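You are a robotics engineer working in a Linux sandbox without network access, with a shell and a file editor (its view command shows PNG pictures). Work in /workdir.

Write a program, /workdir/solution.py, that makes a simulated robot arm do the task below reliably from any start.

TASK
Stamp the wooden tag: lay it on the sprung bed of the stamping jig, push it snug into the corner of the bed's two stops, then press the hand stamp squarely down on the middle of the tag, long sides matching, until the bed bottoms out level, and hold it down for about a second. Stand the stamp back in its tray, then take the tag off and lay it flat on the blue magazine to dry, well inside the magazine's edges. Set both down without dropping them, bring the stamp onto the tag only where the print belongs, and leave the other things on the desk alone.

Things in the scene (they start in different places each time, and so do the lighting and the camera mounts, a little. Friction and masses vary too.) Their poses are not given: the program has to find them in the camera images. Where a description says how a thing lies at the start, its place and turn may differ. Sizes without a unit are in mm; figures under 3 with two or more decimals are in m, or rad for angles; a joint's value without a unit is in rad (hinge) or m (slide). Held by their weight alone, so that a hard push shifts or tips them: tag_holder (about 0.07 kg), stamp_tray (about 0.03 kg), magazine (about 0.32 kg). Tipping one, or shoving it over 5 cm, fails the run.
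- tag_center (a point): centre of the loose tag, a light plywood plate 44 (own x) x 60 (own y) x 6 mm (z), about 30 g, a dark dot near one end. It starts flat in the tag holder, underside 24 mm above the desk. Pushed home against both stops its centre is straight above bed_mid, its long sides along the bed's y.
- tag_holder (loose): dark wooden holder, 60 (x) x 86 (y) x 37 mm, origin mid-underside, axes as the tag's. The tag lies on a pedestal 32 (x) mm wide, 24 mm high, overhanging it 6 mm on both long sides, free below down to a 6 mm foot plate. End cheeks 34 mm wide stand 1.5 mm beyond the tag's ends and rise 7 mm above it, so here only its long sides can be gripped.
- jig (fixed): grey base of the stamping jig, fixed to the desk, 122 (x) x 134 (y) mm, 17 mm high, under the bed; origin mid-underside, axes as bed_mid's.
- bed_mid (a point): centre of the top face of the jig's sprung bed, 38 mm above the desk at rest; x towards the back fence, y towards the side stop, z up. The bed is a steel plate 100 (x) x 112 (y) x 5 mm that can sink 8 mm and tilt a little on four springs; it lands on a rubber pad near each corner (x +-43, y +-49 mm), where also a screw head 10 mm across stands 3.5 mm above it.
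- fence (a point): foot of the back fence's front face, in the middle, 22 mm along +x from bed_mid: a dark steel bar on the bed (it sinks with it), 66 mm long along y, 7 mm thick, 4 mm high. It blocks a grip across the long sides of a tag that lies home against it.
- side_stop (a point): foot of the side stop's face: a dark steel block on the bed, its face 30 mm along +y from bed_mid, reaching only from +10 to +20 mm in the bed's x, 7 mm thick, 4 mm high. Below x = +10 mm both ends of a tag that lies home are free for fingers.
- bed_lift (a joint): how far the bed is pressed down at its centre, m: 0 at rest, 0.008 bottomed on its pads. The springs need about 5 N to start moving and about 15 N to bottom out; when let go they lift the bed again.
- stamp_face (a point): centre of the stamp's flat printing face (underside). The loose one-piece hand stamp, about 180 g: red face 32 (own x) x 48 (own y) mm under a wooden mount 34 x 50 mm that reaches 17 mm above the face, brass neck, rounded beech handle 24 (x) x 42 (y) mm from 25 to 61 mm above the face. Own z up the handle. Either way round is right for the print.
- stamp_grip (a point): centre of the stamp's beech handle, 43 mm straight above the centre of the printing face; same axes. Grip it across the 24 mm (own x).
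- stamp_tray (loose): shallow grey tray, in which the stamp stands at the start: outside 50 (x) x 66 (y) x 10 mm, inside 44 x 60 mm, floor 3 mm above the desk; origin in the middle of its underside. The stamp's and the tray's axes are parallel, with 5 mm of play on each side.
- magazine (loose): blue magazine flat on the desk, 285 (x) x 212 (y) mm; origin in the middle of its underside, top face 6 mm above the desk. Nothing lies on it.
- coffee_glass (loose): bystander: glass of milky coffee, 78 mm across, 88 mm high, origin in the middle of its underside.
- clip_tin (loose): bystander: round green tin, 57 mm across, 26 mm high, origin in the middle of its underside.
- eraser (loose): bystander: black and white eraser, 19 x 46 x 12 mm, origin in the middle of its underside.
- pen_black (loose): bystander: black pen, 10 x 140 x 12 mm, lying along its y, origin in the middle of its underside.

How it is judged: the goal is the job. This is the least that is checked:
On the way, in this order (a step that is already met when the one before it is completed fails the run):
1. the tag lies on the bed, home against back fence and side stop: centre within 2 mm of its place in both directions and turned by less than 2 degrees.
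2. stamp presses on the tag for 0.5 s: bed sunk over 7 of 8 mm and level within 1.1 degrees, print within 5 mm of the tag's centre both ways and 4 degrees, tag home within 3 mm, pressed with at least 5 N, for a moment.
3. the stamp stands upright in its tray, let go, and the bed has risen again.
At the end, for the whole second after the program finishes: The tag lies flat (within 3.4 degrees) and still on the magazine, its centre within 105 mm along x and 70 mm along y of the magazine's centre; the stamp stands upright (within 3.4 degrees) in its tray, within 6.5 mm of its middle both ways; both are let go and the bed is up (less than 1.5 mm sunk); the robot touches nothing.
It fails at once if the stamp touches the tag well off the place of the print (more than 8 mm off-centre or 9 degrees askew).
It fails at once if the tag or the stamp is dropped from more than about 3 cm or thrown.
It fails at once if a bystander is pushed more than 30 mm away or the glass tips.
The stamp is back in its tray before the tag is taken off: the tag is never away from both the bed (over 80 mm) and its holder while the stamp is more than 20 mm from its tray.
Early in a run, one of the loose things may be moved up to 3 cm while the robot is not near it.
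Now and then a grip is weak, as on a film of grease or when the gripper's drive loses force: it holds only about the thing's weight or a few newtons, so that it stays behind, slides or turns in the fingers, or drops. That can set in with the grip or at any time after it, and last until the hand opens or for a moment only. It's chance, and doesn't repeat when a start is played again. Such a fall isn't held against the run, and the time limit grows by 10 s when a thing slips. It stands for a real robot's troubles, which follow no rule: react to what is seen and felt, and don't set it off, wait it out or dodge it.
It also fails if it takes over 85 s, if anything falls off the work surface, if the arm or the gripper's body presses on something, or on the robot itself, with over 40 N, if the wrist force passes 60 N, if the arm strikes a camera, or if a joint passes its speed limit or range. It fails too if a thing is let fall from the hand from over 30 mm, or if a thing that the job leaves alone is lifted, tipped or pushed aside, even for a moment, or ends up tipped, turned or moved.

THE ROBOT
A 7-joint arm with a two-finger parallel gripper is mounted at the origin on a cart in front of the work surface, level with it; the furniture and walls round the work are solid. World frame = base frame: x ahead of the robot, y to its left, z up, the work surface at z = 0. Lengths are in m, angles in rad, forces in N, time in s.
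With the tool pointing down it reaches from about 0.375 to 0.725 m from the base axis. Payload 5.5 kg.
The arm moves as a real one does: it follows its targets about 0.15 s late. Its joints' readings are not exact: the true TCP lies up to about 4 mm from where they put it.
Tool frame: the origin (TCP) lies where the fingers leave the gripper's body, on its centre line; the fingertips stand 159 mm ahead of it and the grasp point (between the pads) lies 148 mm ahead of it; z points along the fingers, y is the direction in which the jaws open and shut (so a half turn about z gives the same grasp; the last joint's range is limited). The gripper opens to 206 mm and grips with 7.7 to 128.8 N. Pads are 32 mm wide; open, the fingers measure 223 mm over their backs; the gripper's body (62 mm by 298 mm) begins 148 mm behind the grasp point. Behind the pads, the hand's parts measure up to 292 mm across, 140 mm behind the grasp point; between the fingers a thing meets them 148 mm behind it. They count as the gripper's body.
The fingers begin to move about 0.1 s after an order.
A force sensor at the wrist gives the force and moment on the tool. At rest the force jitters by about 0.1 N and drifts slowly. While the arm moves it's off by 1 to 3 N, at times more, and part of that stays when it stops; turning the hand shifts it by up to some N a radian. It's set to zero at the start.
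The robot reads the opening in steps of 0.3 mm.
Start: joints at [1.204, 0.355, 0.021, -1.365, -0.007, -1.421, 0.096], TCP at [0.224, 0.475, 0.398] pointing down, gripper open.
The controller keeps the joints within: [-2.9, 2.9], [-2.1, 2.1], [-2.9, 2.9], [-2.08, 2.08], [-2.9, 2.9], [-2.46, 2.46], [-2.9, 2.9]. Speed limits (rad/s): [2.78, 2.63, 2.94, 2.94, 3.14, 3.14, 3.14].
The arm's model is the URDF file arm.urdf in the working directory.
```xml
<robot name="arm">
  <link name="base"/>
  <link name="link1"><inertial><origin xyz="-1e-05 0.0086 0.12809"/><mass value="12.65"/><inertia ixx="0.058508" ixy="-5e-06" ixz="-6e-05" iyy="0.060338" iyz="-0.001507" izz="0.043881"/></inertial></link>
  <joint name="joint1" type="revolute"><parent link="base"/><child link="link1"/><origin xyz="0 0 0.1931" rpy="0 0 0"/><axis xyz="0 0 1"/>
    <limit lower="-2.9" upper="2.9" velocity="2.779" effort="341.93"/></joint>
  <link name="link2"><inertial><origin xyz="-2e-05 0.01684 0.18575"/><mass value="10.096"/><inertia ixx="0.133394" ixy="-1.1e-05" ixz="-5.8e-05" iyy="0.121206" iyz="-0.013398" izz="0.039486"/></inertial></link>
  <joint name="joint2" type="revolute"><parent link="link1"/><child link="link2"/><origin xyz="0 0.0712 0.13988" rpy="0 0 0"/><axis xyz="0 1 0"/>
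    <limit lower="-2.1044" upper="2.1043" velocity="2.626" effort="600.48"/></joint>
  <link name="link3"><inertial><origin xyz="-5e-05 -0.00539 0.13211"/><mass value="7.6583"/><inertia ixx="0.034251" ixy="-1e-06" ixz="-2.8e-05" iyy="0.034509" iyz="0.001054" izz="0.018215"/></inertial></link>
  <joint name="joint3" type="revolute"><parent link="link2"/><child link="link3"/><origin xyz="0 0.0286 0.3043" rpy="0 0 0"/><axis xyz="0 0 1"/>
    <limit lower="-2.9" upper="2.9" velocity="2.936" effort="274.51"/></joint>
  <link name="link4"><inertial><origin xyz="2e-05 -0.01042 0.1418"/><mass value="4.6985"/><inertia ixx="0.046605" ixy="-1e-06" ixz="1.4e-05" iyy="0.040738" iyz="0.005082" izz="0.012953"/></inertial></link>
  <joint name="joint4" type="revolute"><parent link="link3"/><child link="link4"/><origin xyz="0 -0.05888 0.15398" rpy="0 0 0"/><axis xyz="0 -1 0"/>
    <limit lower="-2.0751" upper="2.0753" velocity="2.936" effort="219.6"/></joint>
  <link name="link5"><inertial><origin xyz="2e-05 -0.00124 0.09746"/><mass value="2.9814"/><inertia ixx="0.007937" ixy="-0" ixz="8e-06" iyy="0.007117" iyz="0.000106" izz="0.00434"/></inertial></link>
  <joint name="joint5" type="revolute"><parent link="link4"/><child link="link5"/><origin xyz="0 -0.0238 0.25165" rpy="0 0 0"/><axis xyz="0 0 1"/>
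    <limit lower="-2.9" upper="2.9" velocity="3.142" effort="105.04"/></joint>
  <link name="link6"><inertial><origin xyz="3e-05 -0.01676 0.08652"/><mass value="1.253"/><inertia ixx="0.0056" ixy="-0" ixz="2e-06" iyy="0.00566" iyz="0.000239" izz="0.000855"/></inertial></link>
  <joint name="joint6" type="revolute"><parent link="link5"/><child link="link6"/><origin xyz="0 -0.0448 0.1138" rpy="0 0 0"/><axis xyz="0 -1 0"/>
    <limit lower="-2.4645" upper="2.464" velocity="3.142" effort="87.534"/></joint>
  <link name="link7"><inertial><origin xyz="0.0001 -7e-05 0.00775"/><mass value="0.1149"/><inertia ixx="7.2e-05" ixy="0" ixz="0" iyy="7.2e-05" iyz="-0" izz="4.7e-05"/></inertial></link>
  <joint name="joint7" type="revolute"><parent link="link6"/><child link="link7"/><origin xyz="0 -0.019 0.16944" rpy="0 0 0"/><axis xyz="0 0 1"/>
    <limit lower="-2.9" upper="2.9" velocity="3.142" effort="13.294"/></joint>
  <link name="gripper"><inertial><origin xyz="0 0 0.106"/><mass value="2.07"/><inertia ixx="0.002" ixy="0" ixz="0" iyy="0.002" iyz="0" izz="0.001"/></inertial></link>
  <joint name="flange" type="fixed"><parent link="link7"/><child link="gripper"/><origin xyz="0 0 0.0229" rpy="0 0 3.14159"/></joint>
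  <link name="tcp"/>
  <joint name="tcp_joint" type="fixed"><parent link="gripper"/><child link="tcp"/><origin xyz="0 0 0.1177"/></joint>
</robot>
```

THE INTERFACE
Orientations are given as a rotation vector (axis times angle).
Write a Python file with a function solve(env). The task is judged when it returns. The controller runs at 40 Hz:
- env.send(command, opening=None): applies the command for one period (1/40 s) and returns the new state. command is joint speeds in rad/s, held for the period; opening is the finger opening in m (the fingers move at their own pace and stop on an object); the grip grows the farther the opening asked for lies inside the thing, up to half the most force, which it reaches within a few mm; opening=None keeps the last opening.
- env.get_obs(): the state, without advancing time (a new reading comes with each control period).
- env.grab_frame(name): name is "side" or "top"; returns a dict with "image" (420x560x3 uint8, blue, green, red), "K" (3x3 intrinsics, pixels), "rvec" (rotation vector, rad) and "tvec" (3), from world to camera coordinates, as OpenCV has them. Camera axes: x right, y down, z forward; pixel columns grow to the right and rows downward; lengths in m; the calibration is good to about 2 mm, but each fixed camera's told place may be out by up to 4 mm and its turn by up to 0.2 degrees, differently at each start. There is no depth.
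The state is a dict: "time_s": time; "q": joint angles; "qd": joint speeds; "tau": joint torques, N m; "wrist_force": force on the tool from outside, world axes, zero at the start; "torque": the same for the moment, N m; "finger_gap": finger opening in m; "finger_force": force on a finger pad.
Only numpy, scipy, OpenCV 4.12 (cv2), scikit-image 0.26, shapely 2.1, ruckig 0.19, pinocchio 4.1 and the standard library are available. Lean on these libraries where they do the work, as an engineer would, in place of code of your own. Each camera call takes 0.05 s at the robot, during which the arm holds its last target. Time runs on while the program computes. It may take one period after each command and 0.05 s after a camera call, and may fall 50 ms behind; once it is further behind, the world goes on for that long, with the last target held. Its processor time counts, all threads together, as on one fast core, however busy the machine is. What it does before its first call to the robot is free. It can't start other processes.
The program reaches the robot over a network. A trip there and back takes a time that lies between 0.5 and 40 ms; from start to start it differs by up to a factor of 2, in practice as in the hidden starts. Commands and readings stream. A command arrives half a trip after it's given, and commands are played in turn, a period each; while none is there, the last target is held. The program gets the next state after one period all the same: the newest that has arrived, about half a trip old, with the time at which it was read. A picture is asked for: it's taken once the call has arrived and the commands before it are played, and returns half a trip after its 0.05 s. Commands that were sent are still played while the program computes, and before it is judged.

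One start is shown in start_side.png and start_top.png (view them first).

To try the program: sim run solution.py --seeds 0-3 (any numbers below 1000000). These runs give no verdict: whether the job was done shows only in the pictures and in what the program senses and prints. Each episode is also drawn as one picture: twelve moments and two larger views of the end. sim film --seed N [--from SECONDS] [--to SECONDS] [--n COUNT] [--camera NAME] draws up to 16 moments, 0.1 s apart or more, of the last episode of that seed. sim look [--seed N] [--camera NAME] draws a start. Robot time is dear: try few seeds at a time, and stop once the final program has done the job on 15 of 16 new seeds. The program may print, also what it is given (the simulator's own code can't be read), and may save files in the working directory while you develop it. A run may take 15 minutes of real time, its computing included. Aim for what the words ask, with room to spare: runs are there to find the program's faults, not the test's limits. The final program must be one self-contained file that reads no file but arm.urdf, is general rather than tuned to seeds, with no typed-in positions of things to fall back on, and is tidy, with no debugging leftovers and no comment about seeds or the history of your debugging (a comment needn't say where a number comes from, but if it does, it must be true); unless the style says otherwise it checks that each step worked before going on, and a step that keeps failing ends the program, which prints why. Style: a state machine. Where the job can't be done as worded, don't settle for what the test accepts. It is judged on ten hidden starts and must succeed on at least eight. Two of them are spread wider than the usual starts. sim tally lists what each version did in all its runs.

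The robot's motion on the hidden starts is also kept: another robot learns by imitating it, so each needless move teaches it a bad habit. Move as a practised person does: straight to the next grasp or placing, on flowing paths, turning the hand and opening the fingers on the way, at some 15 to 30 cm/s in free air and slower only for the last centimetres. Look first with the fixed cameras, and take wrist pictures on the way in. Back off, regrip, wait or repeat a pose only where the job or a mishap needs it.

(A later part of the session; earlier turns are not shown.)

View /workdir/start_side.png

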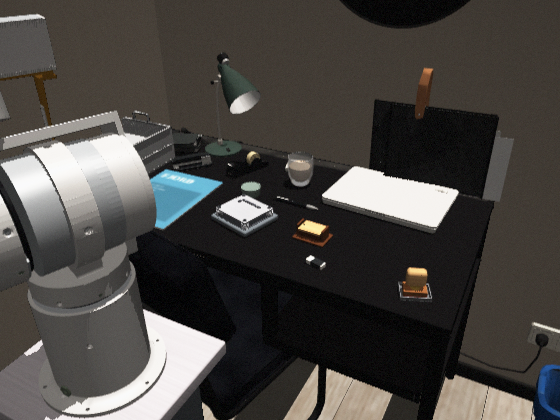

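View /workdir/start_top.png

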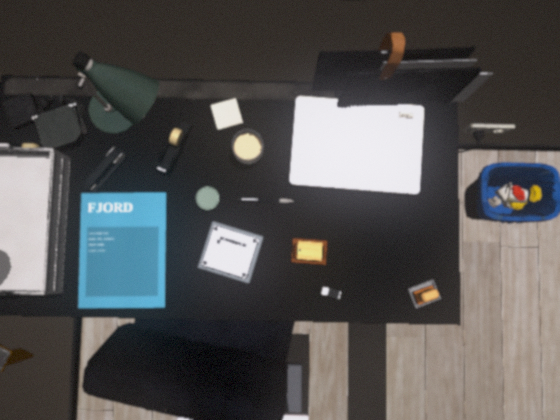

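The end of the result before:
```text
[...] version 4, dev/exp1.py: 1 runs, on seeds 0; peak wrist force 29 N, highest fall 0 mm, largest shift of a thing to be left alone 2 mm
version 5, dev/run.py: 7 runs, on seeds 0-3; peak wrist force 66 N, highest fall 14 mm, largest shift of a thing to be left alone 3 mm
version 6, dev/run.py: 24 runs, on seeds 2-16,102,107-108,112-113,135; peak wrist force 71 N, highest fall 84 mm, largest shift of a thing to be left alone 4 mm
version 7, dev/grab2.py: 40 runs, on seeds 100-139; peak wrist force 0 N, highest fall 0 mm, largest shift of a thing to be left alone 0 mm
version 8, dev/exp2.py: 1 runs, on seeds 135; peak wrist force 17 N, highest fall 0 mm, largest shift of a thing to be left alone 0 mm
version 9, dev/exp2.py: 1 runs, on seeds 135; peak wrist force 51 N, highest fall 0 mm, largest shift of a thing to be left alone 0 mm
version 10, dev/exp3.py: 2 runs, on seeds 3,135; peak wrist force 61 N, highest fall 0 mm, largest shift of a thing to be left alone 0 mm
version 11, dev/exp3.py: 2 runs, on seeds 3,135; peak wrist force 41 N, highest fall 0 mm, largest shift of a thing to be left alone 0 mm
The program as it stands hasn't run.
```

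```bash
cd /workdir && cat -n solution.py | sed -n 1,520p
```

```bash
cd /workdir && cat -n solution.py | sed -n 520,980p
```

```bash
cd /workdir && cat -n solution.py | sed -n 980,1440p
```

```text
     1	"""Stamp the wooden tag in the sprung jig, then lay it on the magazine to dry.
     2	
     3	The job is a state machine (class Job).  It rests on three layers:
     4	
     5	  Shape, View, fit   models of the things, fitted to the edges in the pictures
     6	  Scene              where everything is, kept in the frame the joints report
     7	  Arm                overlapping jerk-limited strokes, guarded by the wrist force
     8	
     9	The cameras and the joints are each a few millimetres off.  The scene is brought
    10	into line with the hand by sighting the fingers, and then by touching the jig.
    11	"""
    12	import collections
    13	import copy
    14	import itertools
    15	import os
    16	
    17	import cv2
    18	import numpy as np
    19	import pinocchio as pin
    20	import ruckig
    21	from scipy.spatial import ConvexHull
    22	
    23	MM = 1e-3
    24	DEG = np.pi / 180
    25	DT = 1 / 40
    26	
    27	
    28	class Mishap(Exception):
    29	    """A step went wrong; the job goes on in state `then` (None: try the step afresh)."""
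    30	
    31	    def __init__(self, why, then=None):
    32	        super().__init__(why)
    33	        self.then = then
    34	
    35	
    36	class GiveUp(Exception):
    37	    """The job cannot be finished."""
    38	
    39	
    40	# ---------------------------------------------------------------- geometry
    41	
    42	def frame(x=0.0, y=0.0, z=0.0, yaw=0.0, lean=0.0):
    43	    """4x4 pose: turned by yaw about the vertical, then by lean about its own x."""
    44	    pose = np.eye(4)
    45	    pose[:3, :3] = pin.rpy.rpyToMatrix(float(lean), 0.0, float(yaw))
    46	    pose[:3, 3] = x, y, z
    47	    return pose
    48	
    49	
    50	def coordinates(pose):
    51	    """The arguments of frame() for a pose."""
    52	    return np.array([*pose[:3, 3], yaw_of(pose), np.arctan2(pose[2, 1], pose[2, 2])])
    53	
    54	
    55	def yaw_of(pose):
    56	    return np.arctan2(pose[1, 0], pose[0, 0])
    57	
    58	
    59	def tilt_of(pose):
    60	    return np.arccos(np.clip(pose[2, 2], -1, 1))
    61	
    62	
    63	def apply(pose, points):
    64	    return np.asarray(points, float) @ pose[:3, :3].T + pose[:3, 3]
    65	
    66	
    67	def relative(base, pose):
    68	    return np.linalg.inv(base) @ pose
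    69	
    70	
    71	def twisted(pose, twist, pivot):
    72	    """The pose moved by a twist (shift, rotation vector) given in the pivot frame."""
    73	    move = np.eye(4)
    74	    move[:3, :3] = pin.exp3(np.array(twist[3:], float))
    75	    move[:3, 3] = twist[:3]
    76	    return pivot @ move @ relative(pivot, pose)
    77	
    78	
    79	def wrap(angle, period=2 * np.pi):
    80	    return (angle + period / 2) % period - period / 2
    81	
    82	
    83	def grid(*axes):
    84	    return np.array(list(itertools.product(*axes)), float)
    85	
    86	
    87	def in_mm(point):
    88	    return f"({point[0] / MM:.1f}, {point[1] / MM:.1f}) mm"
    89	
    90	
    91	# ---------------------------------------------------------------- models
    92	
    93	# A material is the mix of blue, green and red in which it stands out.
    94	LIGHT_WOOD = (-1.0, 0.25, 1.0)
    95	DARK_WOOD = (-0.9, -0.35, 1.0)
    96	RED = (-0.4, -1.0, 1.2)
    97	OCHRE = (-1.5, 0.7, 0.5)
    98	BLUE = (1.0, 0.3, -1.0)
    99	STEEL = (0.5, 0.4, 0.3)
   100	GREY = (0.3, 0.2, 0.1)
   101	PLAIN = (0.0, 0.0, 0.0)
   102	TOP_LIGHT = 0.15            # faces that look upward are the brighter ones
   103	
   104	
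   105	def box(x, y, z, material, bevel=0):
   106	    """Corners and material of a box; each size is a width or a span, in mm."""
   107	    spans = [s if isinstance(s, tuple) else (-s / 2, s / 2) for s in (x, y, z)]
   108	    corners = grid(*spans)
   109	    if bevel:
   110	        inward = bevel * np.sign(corners.mean(0) - corners)
   111	        corners = np.vstack([corners + inward * (1 - axis) for axis in np.eye(3)])
   112	    return corners * MM, material
   113	
   114	
   115	class Shape:
   116	    """Convex parts: the planes of their faces, and points spread along their edges."""
   117	
   118	    def __init__(self, *parts, step=3 * MM, edges_below=np.inf):
   119	        self.corners = np.vstack([corners for corners, _ in parts])
   120	        self.middle = (self.corners.min(0) + self.corners.max(0)) / 2
   121	        planes, materials, edges = [], [], []
   122	        for corners, material in parts:
   123	            hull = ConvexHull(corners)
   124	            faces, face_of = np.unique(hull.equations.round(7) + 0.0, axis=0, return_inverse=True)
   125	            planes.append(faces)
   126	            materials.append(np.tile(material, (len(faces), 1)))
   127	            triangle, across = np.nonzero(face_of[:, None] < face_of[hull.neighbors])
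   128	            ends = hull.simplices[triangle[:, None], (across[:, None] + [1, 2]) % 3]
   129	            edges.append(corners[ends])
   130	        self.planes, self.materials = np.vstack(planes), np.vstack(materials)
   131	        self.face_counts = [len(faces) for faces in planes]
   132	
   133	        starts, ends = np.vstack(edges).transpose(1, 0, 2)
   134	        lengths = np.linalg.norm(ends - starts, axis=1)
   135	        counts = (np.linalg.norm((ends - starts) / step, axis=1) + 1e-6).astype(int)
   136	        counts[counts < 2] = 0
   137	        edge = np.repeat(np.arange(len(counts)), counts)
   138	        along = np.concatenate([(np.arange(n) + 0.5) / max(n, 1) for n in counts])
   139	        points = starts[edge] + along[:, None] * (ends - starts)[edge]
   140	        keep = points[:, 2] < edges_below
   141	        self.points = points[keep]
   142	        self.tangents = ((ends - starts) / lengths[:, None])[edge][keep]
   143	
   144	
   145	def cast(solids, origins, rays):
   146	    """Distance to the nearest of the (shape, pose) solids along each ray, and its look."""
   147	    origins, rays = np.atleast_2d(origins), np.atleast_2d(rays)
   148	    count = max(len(origins), len(rays))
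   149	    depth, look = np.full(count, np.inf), np.zeros((count, 3))
   150	    for shape, pose in solids:
   151	        # Only rays through the shape's bounding sphere need the full test.
   152	        centre = apply(pose, shape.middle) - origins
   153	        past = (centre * rays).sum(1) ** 2 / (rays * rays).sum(1)
   154	        radius = np.linalg.norm(shape.corners - shape.middle, axis=1).max()
   155	        if ((centre * centre).sum(1) - past).min() > radius ** 2:
   156	            continue
   157	        planes = shape.planes @ np.linalg.inv(pose)
   158	        rate = planes[:, :3] @ rays.T + 1e-12
   159	        reach = -(planes[:, :3] @ origins.T + planes[:, 3:]) / rate
   160	        entry, exit_ = np.where(rate < 0, reach, 0), np.where(rate > 0, reach, np.inf)
   161	        first = 0
   162	        for last in np.cumsum(shape.face_counts):
   163	            near = entry[first:last].max(0)
   164	            hit = np.flatnonzero((near < exit_[first:last].min(0)) & (near < depth))
   165	            if len(hit):
   166	                face = first + entry[first:last, hit].argmax(0)
   167	                depth[hit] = near[hit]
   168	                look[hit] = shape.materials[face] + TOP_LIGHT * planes[face, 2:3]
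   169	            first = last
   170	    return depth, look
   171	
   172	
   173	TAG_SIZE = np.array([44, 60, 6]) * MM
   174	MOUNT_SIZE = np.array([34, 50, 17]) * MM
   175	HANDLE_SIZE = np.array([24, 42]) * MM
   176	HANDLE_MIDDLE = 43 * MM
   177	PEDESTAL_TOP = 24 * MM
   178	TRAY_FLOOR = 3 * MM
   179	BED_TOP = 38 * MM
   180	BED_TRAVEL = 8 * MM
   181	MAGAZINE_TOP = 6 * MM
   182	
   183	# Every origin is in the middle of the underside.
   184	SHAPES = {
   185	    "tag": Shape(box(44, 60, (0, 6), LIGHT_WOOD), step=2 * MM),
   186	    "holder": Shape(box(60, 86, (0, 6), DARK_WOOD), box(32, 63, (6, 24), DARK_WOOD),
   187	                    box(34, (31.5, 37), (6, 37), DARK_WOOD),
   188	                    box(34, (-37, -31.5), (6, 37), DARK_WOOD)),
   189	    "stamp": Shape(box(32, 48, (0, 4), RED), box(34, 50, (4, 17), DARK_WOOD),
   190	                   box(24, 42, (25, 61), LIGHT_WOOD, bevel=5), step=2 * MM),
   191	    "tray": Shape(box(50, 66, (0, 3), GREY),
   192	                  box((22, 25), 66, (3, 10), GREY), box((-25, -22), 66, (3, 10), GREY),
   193	                  box(44, (30, 33), (3, 10), GREY), box(44, (-33, -30), (3, 10), GREY)),
   194	    "jig": Shape(box(122, 134, (0, 17), GREY), box(100, 112, (33, 38), STEEL),
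   195	                 box((22, 29), 66, (38, 42), PLAIN), box((10, 20), (30, 37), (38, 42), PLAIN),
   196	                 *[box((x - 4, x + 4), (y - 4, y + 4), (38, 41.5), PLAIN)
   197	                   for x in (-43, 43) for y in (-49, 49)], step=4.5 * MM),
   198	    "magazine": Shape(box(212, 285, (0, 6), BLUE), step=12 * MM),
   199	    "glass": Shape(box(110, 110, (0, 88), PLAIN), step=np.inf),     # with a wide berth
   200	}
   201	
   202	# Boxes round the links, in the frames of joints 1 to 6: they only say what the arm hides.
   203	LINKS = [Shape(box(*size, PLAIN), step=np.inf) for size in (
   204	    (220, (-120, 170), (-190, 250)), (200, (-80, 130), (-100, 305)),
   205	    (170, (-120, 90), (0, 240)), (150, (-100, 60), (-80, 250)),
   206	    (130, (-110, 70), (0, 180)), (110, (-75, 60), (-60, 200)))]
   207	
   208	FINGER_LENGTH = 159 * MM
   209	FINGER_THICKNESS = 8.5 * MM
   210	PAD_WIDTH = 32 * MM
   211	PAD_MIDDLE = 11 * MM        # the grasp point, above the fingertips
   212	
   213	
   214	def hand_shape(gap):
   215	    """The hand: origin between the fingertips, x across the jaws, z up the fingers."""
   216	    parts = [box(298, 62, (151, 260), PLAIN)]
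   217	    for side in (-1, 1):
   218	        face = side * gap / 2 / MM
   219	        corners, material = box((face + 2 * side, face + 8.5 * side), 32, (0, 159), OCHRE)
   220	        corners[[5, 7], 0] += side * 4.5 * MM       # thicker towards the root
   221	        parts += [(corners, material), box((face, face + 2 * side), 32, (0, 84), PLAIN)]
   222	    # The long edges are sampled sparsely, or they would drown out the tips.
   223	    return Shape(*parts, step=np.array([1.5, 1.5, 9]) * MM, edges_below=0.1)
   224	
   225	
   226	# ---------------------------------------------------------------- vision
   227	
   228	class View:
   229	    """One picture and the camera that took it, its place corrected by `shift`."""
   230	
   231	    def __init__(self, shot, shift):
   232	        self.sharp = shot["image"].astype(np.float32)
   233	        self.image = cv2.GaussianBlur(self.sharp, (0, 0), 0.6)
   234	        rotation = cv2.Rodrigues(shot["rvec"])[0]
   235	        self.eye = shift - rotation.T @ shot["tvec"]
   236	        self.matrix = shot["K"] @ rotation
   237	        self.robot = []         # the robot's (shape, pose) solids, the hand first
   238	
   239	    def project(self, points):
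   240	        image = (points - self.eye) @ self.matrix.T
   241	        return image[..., :2] / image[..., 2:]
   242	
   243	    def rays(self, pixels):
   244	        return np.c_[pixels, np.ones(len(pixels))] @ np.linalg.inv(self.matrix).T
   245	
   246	    def outline(self, shape, pose, others):
   247	        """Visible edge points: on the shape, in pixels, normal, colour step, weight."""
   248	        world = apply(pose, shape.points)
   249	        pixels = self.project(world)
   250	        along = self.project(apply(pose, shape.points + shape.tangents * MM)) - pixels
   251	        length = np.linalg.norm(along, axis=1) + 1e-9
   252	        normals = along[:, ::-1] * [1, -1] / length[:, None]
   253	        beside = np.vstack([pixels - 0.1 * normals, pixels + 0.1 * normals])
   254	        depth, look = cast([(shape, pose), *others], self.eye, self.rays(beside))
   255	        step = look[len(pixels):] - look[:len(pixels)]
   256	        size = np.linalg.norm(step, axis=1)
   257	        unhidden = depth.reshape(2, -1).max(0) > (world - self.eye) @ self.matrix[2] - 1.5 * MM
   258	        seen = unhidden & (size > 0.12)
   259	        weight = length / length.max() * np.minimum(size, 1)
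   260	        return (shape.points[seen], pixels[seen], normals[seen],
   261	                step[seen] / size[seen, None], weight[seen])
   262	
   263	    def share_seen(self, shape, pose):
   264	        """How much of the shape the robot leaves in sight."""
   265	        depth, _ = cast(self.robot, self.eye, apply(pose, shape.points) - self.eye)
   266	        return np.mean(depth > 1)
   267	
   268	    def fingers_only(self):
   269	        """A copy that shows nothing but how like the fingers' paint each pixel is."""
   270	        other = copy.copy(self)
   271	        other.image = np.zeros_like(self.image)
   272	        u, v = self.project(self.robot[0][1][:3, 3]).astype(int)
   273	        window = np.s_[max(v - 70, 0):max(v + 25, 0), max(u - 45, 0):max(u + 45, 0)]
   274	        pixels = self.sharp[window]
   275	        blue, green, red = pixels.transpose(2, 0, 1)
   276	        # Glare adds white, which leaves the differences between the colours as they are.
   277	        likely = (red - blue > 35) & (np.abs((red - green) / (red - blue + 0.1) - 0.38) < 0.12)
   278	        likely[-35:] = False        # only the fingers reach high above their tips
   279	        if likely.sum() > 50:
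   280	            paint = np.median(pixels[likely], axis=0)
   281	            shade = np.clip(pixels @ paint / (paint @ paint), 0.85, 1.3)
   282	            distance = np.linalg.norm(pixels - shade[..., None] * paint, axis=2)
   283	            alike = np.clip(1.5 - distance / (0.08 * np.linalg.norm(paint)), 0, 1)
   284	            other.image[window] = 60 * cv2.GaussianBlur(alike, (0, 0), 0.7)[..., None] * OCHRE
   285	        return other
   286	
   287	    def blobs(self, mask, height):
   288	        """Rectangles round the mask's patches within reach: (pose, width, length)."""
   289	        contours, _ = cv2.findContours(mask.astype(np.uint8), cv2.RETR_LIST,
   290	                                       cv2.CHAIN_APPROX_NONE)
   291	        found = []
   292	        for contour in contours:
   293	            if len(contour) < 20:
   294	                continue
   295	            rays = self.rays(contour[:, 0])
   296	            points = self.eye + rays * (height - self.eye[2]) / rays[:, 2:]
   297	            (x, y), (width, length), angle = cv2.minAreaRect(points[:, :2].astype(np.float32))
   298	            yaw = angle * DEG + (np.pi / 2 if width > length else 0)
   299	            if x > 0.3 and 0.35 < np.hypot(x, y) < 0.9:
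   300	                found.append((frame(x, y, height, wrap(yaw, np.pi)), *sorted((width, length))))
   301	        return found
   302	
   303	
   304	Match = collections.namedtuple("Match", "pose support")
   305	SUBPIXELS = 3
   306	
   307	
   308	def fit(views, shape, pose, reach, others=(), pivot=None, rounds=(1, 0.3, 0.1), any_step=False):
   309	    """Move a shape so that its edges fall on the colour steps they should cause.
   310	
   311	    reach: how far to search along and about the pivot's axes (0: not at all).  Unless
   312	    given, the pivot is the shape's middle, with x along the last view's line of sight.
   313	    any_step: take whatever colour step lies at each edge; only for a start within a pixel.
   314	    The support is the share of the edges that was found.
   315	    """
   316	    moves = np.diag(reach)[np.flatnonzero(reach)]
   317	    for scale in rounds:
   318	        centre = pivot
   319	        if pivot is None:
   320	            middle = apply(pose, shape.middle)
   321	            centre = frame(*middle, np.arctan2(*(middle - views[-1].eye)[1::-1]))
   322	        span = (16 if scale > 0.5 else 6) * SUBPIXELS + 1
   323	        offsets = np.arange(-span, span + 1)[:, None] / SUBPIXELS
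   324	        slopes, profiles, weights = [], [], []
   325	        for view in views:
   326	            robot = [solid for solid in view.robot if solid[0] is not shape]
   327	            points, pixels, normals, step, weight = view.outline(shape, pose, [*others, *robot])
   328	            if len(points) < 12:
   329	                continue
   330	            moved = [view.project(apply(twisted(pose, move / 100, centre), points))
   331	                     for move in moves]
   332	            slopes.append(((moved - pixels) * normals).sum(2) * 100 * scale)
   333	            across = (pixels[:, None] + offsets * normals[:, None]).astype(np.float32)
   334	            colours = cv2.remap(view.image, across, None, cv2.INTER_CUBIC,
   335	                                borderMode=cv2.BORDER_REPLICATE)
   336	            if any_step:
   337	                step = colours[:, span + 2 * SUBPIXELS] - colours[:, span - 2 * SUBPIXELS]
   338	                step /= np.linalg.norm(step, axis=1, keepdims=True) + 1
   339	            rise = np.einsum("ijk,ik->ij", colours[:, 2:] - colours[:, :-2], step) * SUBPIXELS / 2
   340	            profiles.append(rise / np.sqrt(np.abs(rise) + 15))
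   341	            weights.append(weight)
   342	        if not profiles:
   343	            return Match(pose, 0.0)
   344	        slopes, profiles, weights = np.hstack(slopes), np.vstack(profiles), np.hstack(weights)
   345	        best, strength = search_lattice(slopes, profiles.astype(np.float32), weights)
   346	        pose = twisted(pose, best @ moves * scale, centre)
   347	    return Match(pose, float((strength > 1.2) @ weights / weights.sum()))
   348	
   349	
   350	def search_lattice(slopes, profiles, weights):
   351	    """The mix of moves, each within +-1, that puts the most edge strength under the points."""
   352	    # Search along moves that do not mask each other, at about a pixel a step.
   353	    basis = np.linalg.eigh(slopes * weights @ slopes.T)[1].T
   354	    sides = np.ceil(np.abs(basis @ slopes).max(1)).clip(2, 12)
   355	    while np.prod(2 * sides + 1) > 1000:
   356	        sides[sides.argmax()] -= 1
   357	    best, width = np.zeros(len(slopes)), np.ones(len(slopes))
   358	    for method in (cv2.INTER_LINEAR, cv2.INTER_LINEAR, cv2.INTER_CUBIC):
   359	        lattice = np.indices((2 * sides + 1).astype(int)).reshape(len(sides), -1).T / sides - 1
   360	        trials = np.clip(best + lattice * width @ basis, -1, 1)
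   361	        columns = (trials @ slopes * SUBPIXELS + profiles.shape[1] // 2).astype(np.float32)
   362	        rows = np.tile(np.arange(len(profiles), dtype=np.float32), (len(trials), 1))
   363	        strength = cv2.remap(profiles, columns, rows, method)
   364	        winner = (strength @ weights.astype(np.float32)).argmax()
   365	        best, width, sides = trials[winner], 0.8 * width / sides, np.minimum(sides, 2)
   366	    return best, strength[winner]
   367	
   368	
   369	def best_fit(views, shape, starts, reach, others=(), pivot=None):
   370	    """Try many starting poses roughly, and finish the most promising ones."""
   371	    rough = sorted((fit(views, shape, start, reach, others, pivot, rounds=(1,))
   372	                    for start in starts), key=lambda match: -match.support)
   373	    fine = [fit(views, shape, match.pose, reach, others, pivot) for match in rough[:2]]
   374	    return max(fine, key=lambda match: match.support, default=Match(np.eye(4), 0.0))
   375	
   376	
   377	def flat(shift, turn):
   378	    """Search reach for a thing that slides on a level surface."""
   379	    return shift, shift, 0, 0, 0, turn
   380	
   381	
   382	def wood_blobs(top, height):
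   383	    """Patches of any wood and of light wood, cut at several levels to suit any lighting."""
   384	    blue, green, red = cv2.split(top.image)
   385	    blobs = []
   386	    for warmth in (0.22, 0.36):
   387	        wood = (red - blue > 30) & (red - blue > warmth * red)
   388	        for mask in (wood, wood & (green > 0.69 * red) & (red > 70), wood & (green > 150)):
   389	            for blob in top.blobs(mask, height):
   390	                if not any(np.abs(np.r_[blob[0][:2, 3] - known[0][:2, 3],
   391	                                        np.subtract(blob[1:], known[1:])]).max() < 4 * MM
   392	                           for known in blobs):
   393	                    blobs.append(blob)
   394	    return blobs
   395	
   396	
   397	class Scene:
   398	    """The poses of the things that are not in the hand."""
   399	
   400	    SURE = {"tag": 0.8, "stamp": 0.68, "tray": 0.7, "jig": 0.7}     # support of a true fit
   401	
   402	    def __init__(self):
   403	        self.pose = {}
   404	        self.desk = 0.0
   405	        self.offset = np.zeros(3)       # from the top camera's frame to the joints'
   406	        self.side_errors = []           # (place, how far off the side camera saw it)
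   407	
   408	    def camera_shift(self, camera, near):
   409	        """The correction that makes a camera agree with the scene around a place."""
   410	        if camera == "top" or not self.side_errors:
   411	            return self.offset
   412	        places, errors = np.array(self.side_errors).transpose(1, 0, 2)
   413	        weights = 1 / (np.linalg.norm(places - near, axis=1) ** 2 + 0.06 ** 2)
   414	        return self.offset - np.average(errors, axis=0, weights=weights)
   415	
   416	    def solids(self, *without):
   417	        return [(SHAPES[name], pose) for name, pose in self.pose.items() if name not in without]
   418	
   419	    def heights(self, points, *without):
   420	        """Height of the topmost known surface above each (x, y)."""
   421	        origins = np.c_[np.atleast_2d(points)[:, :2], np.ones(len(np.atleast_2d(points)))]
   422	        depth, _ = cast(self.solids(*without), origins, [0.0, 0.0, -1.0])
   423	        return np.maximum(1 - depth, self.desk)
   424	
   425	    def shift(self, offset):
   426	        """Move everything, cameras included, to agree better with the hand."""
   427	        for name, pose in self.pose.items():
   428	            self.pose[name] = frame(*offset) @ pose
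   429	        self.offset = self.offset + offset
   430	        self.desk += offset[2]
   431	
   432	    def survey(self, top, side):
   433	        """Find everything from scratch."""
   434	        self.pose = {}
   435	        blue, green, red = cv2.split(top.image)
   436	
   437	        grey = blue * (np.abs(red - blue) < 0.25 * blue)
   438	        for floor in (150, 75):
   439	            jig = best_fit([top], SHAPES["jig"], [
   440	                frame(*pose[:2, 3], 0, yaw_of(pose) + quarter * np.pi / 2)
   441	                for pose, width, length in top.blobs(grey > floor, 25 * MM)
   442	                if 90 * MM < width and length < 165 * MM for quarter in range(4)
   443	            ], flat(10 * MM, 6 * DEG))
   444	            if jig.support > 0.75:
   445	                break
   446	        self.require("jig", jig)
   447	
   448	        wood = wood_blobs(top, 28 * MM)
   449	        tags = [frame(*pose[:2, 3], PEDESTAL_TOP, yaw_of(pose)) for pose, width, length in wood
   450	                if 36 * MM < width < 70 * MM and max(54 * MM, 1.15 * width) < length < 100 * MM]
   451	        self.require("tag", max(
   452	            (fit([top], SHAPES["tag"], tag, flat(8 * MM, 8 * DEG),
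   453	                 [(SHAPES["holder"], tag @ frame(z=-PEDESTAL_TOP))]) for tag in tags),
   454	            key=lambda match: match.support, default=Match(None, 0.0)))
   455	        self.pose["holder"] = self.pose["tag"] @ frame(z=-PEDESTAL_TOP)
   456	
   457	        self.require("stamp", best_fit([top], SHAPES["stamp"], [
   458	            frame(*pose[:2, 3], TRAY_FLOOR, yaw_of(pose)) for pose, width, length in wood
   459	            if 26 * MM < width < 55 * MM and 45 * MM < length < 80 * MM
   460	            and np.linalg.norm((pose - self.pose["tag"])[:2, 3]) > 40 * MM
   461	        ], flat(8 * MM, 12 * DEG)))
   462	        self.pose["tray"] = fit([top], SHAPES["tray"], self.pose["stamp"] @ frame(z=-TRAY_FLOOR),
   463	                                flat(5 * MM, 6 * DEG), self.solids()).pose
   464	        self.pose["stamp"] = fit([top], SHAPES["stamp"], self.pose["tray"] @ frame(z=TRAY_FLOOR),
   465	                                 flat(5 * MM, 3 * DEG), self.solids("stamp")).pose
   466	
   467	        if not self.spot_magazine(top):
   468	            raise Mishap("the magazine is not to be seen")
   469	        coffee = (red > 110) & (red - blue > 0.07 * red) & (green > 0.8 * red)
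   470	        discs = [pose[:2, 3] for pose, width, length in top.blobs(coffee, 65 * MM)
   471	                 if 55 * MM < width and length < min(85 * MM, 1.15 * width)]
   472	        if discs:
   473	            self.pose["glass"] = frame(*min(discs, key=np.linalg.norm))
   474	
   475	        # The cameras are both a little off: note by how much they disagree on each thing.
   476	        errors = {name: (fit([side], SHAPES[name], self.pose[name], flat(22 * MM, 0)).pose
   477	                         - self.pose[name])[:3, 3] for name in ("jig", "tag", "stamp")}
   478	        common = frame(*np.median(list(errors.values()), axis=0))
   479	        for name in errors:
   480	            others = [(shape, common @ pose) for shape, pose in self.solids(name)]
   481	            match = fit([side], SHAPES[name], common @ self.pose[name], flat(6 * MM, 0), others)
   482	            seen = match.pose if match.support > 0.6 else common @ self.pose[name]
   483	            self.side_errors.append((self.pose[name][:3, 3], (seen - self.pose[name])[:3, 3]))
   484	
   485	    def require(self, name, match):
   486	        if match.support < 0.6:
   487	            raise Mishap(f"the {name} is not to be seen")
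   488	        self.pose[name] = match.pose
   489	
   490	    def spot_magazine(self, top):
   491	        blue, green, red = cv2.split(top.image)
   492	        cover = blue * ((blue - red > 0.22 * blue) & (green - red > 0.14 * blue))
   493	        for floor in (110, 75, 50):
   494	            for pose, width, length in top.blobs(cover > floor, self.desk + MAGAZINE_TOP):
   495	                if 200 * MM < width < 235 * MM and 270 * MM < length < 310 * MM:
   496	                    self.pose["magazine"] = pose @ frame(z=-MAGAZINE_TOP)
   497	                    return True
   498	        return False
   499	
   500	    def check_magazine_lies_flat(self, side):
   501	        """Shoved under something, the magazine is levered off the desk: note it if so."""
   502	        shape, pose, others = SHAPES["magazine"], self.pose["magazine"], self.solids("magazine")
   503	        starts = [frame(z=5 * MM) @ pose]
   504	        for about_x, about_y in 7 * DEG * np.vstack([np.eye(2), -np.eye(2)]):
   505	            tilted = twisted(pose, (0, 0, 0, about_x, about_y, 0), pose)
   506	            starts.append(frame(z=self.desk - apply(tilted, shape.corners)[:, 2].min()) @ tilted)
   507	        match = best_fit([side], shape, starts, (0, 10 * MM, 12 * MM, 5 * DEG, 5 * DEG, 0), others)
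   508	        raised = match.pose[2, 3] > self.desk + 8 * MM
   509	        if match.support > 0.75 and raised and tilt_of(match.pose) > 3 * DEG:
   510	            self.pose["magazine"] = match.pose
   511	
   512	    def track(self, name, view):
   513	        """Fit a thing where it was, or else up to 4 cm around; None if that fails."""
   514	        shape, pose = SHAPES[name], self.pose[name]
   515	        others = self.solids(name)
   516	        match = fit([view], shape, pose, flat(3 * MM, 3 * DEG), others, rounds=(1, 0.3))
   517	        if match.support < self.SURE[name]:
   518	            around = np.arange(-2, 3) * 14 * MM
   519	            starts = [pose @ frame(x, y) for x, y in grid(around, around) if np.hypot(x, y) < 0.033]
   520	            match = best_fit([view], shape, starts, flat(8 * MM, 8 * DEG),
```

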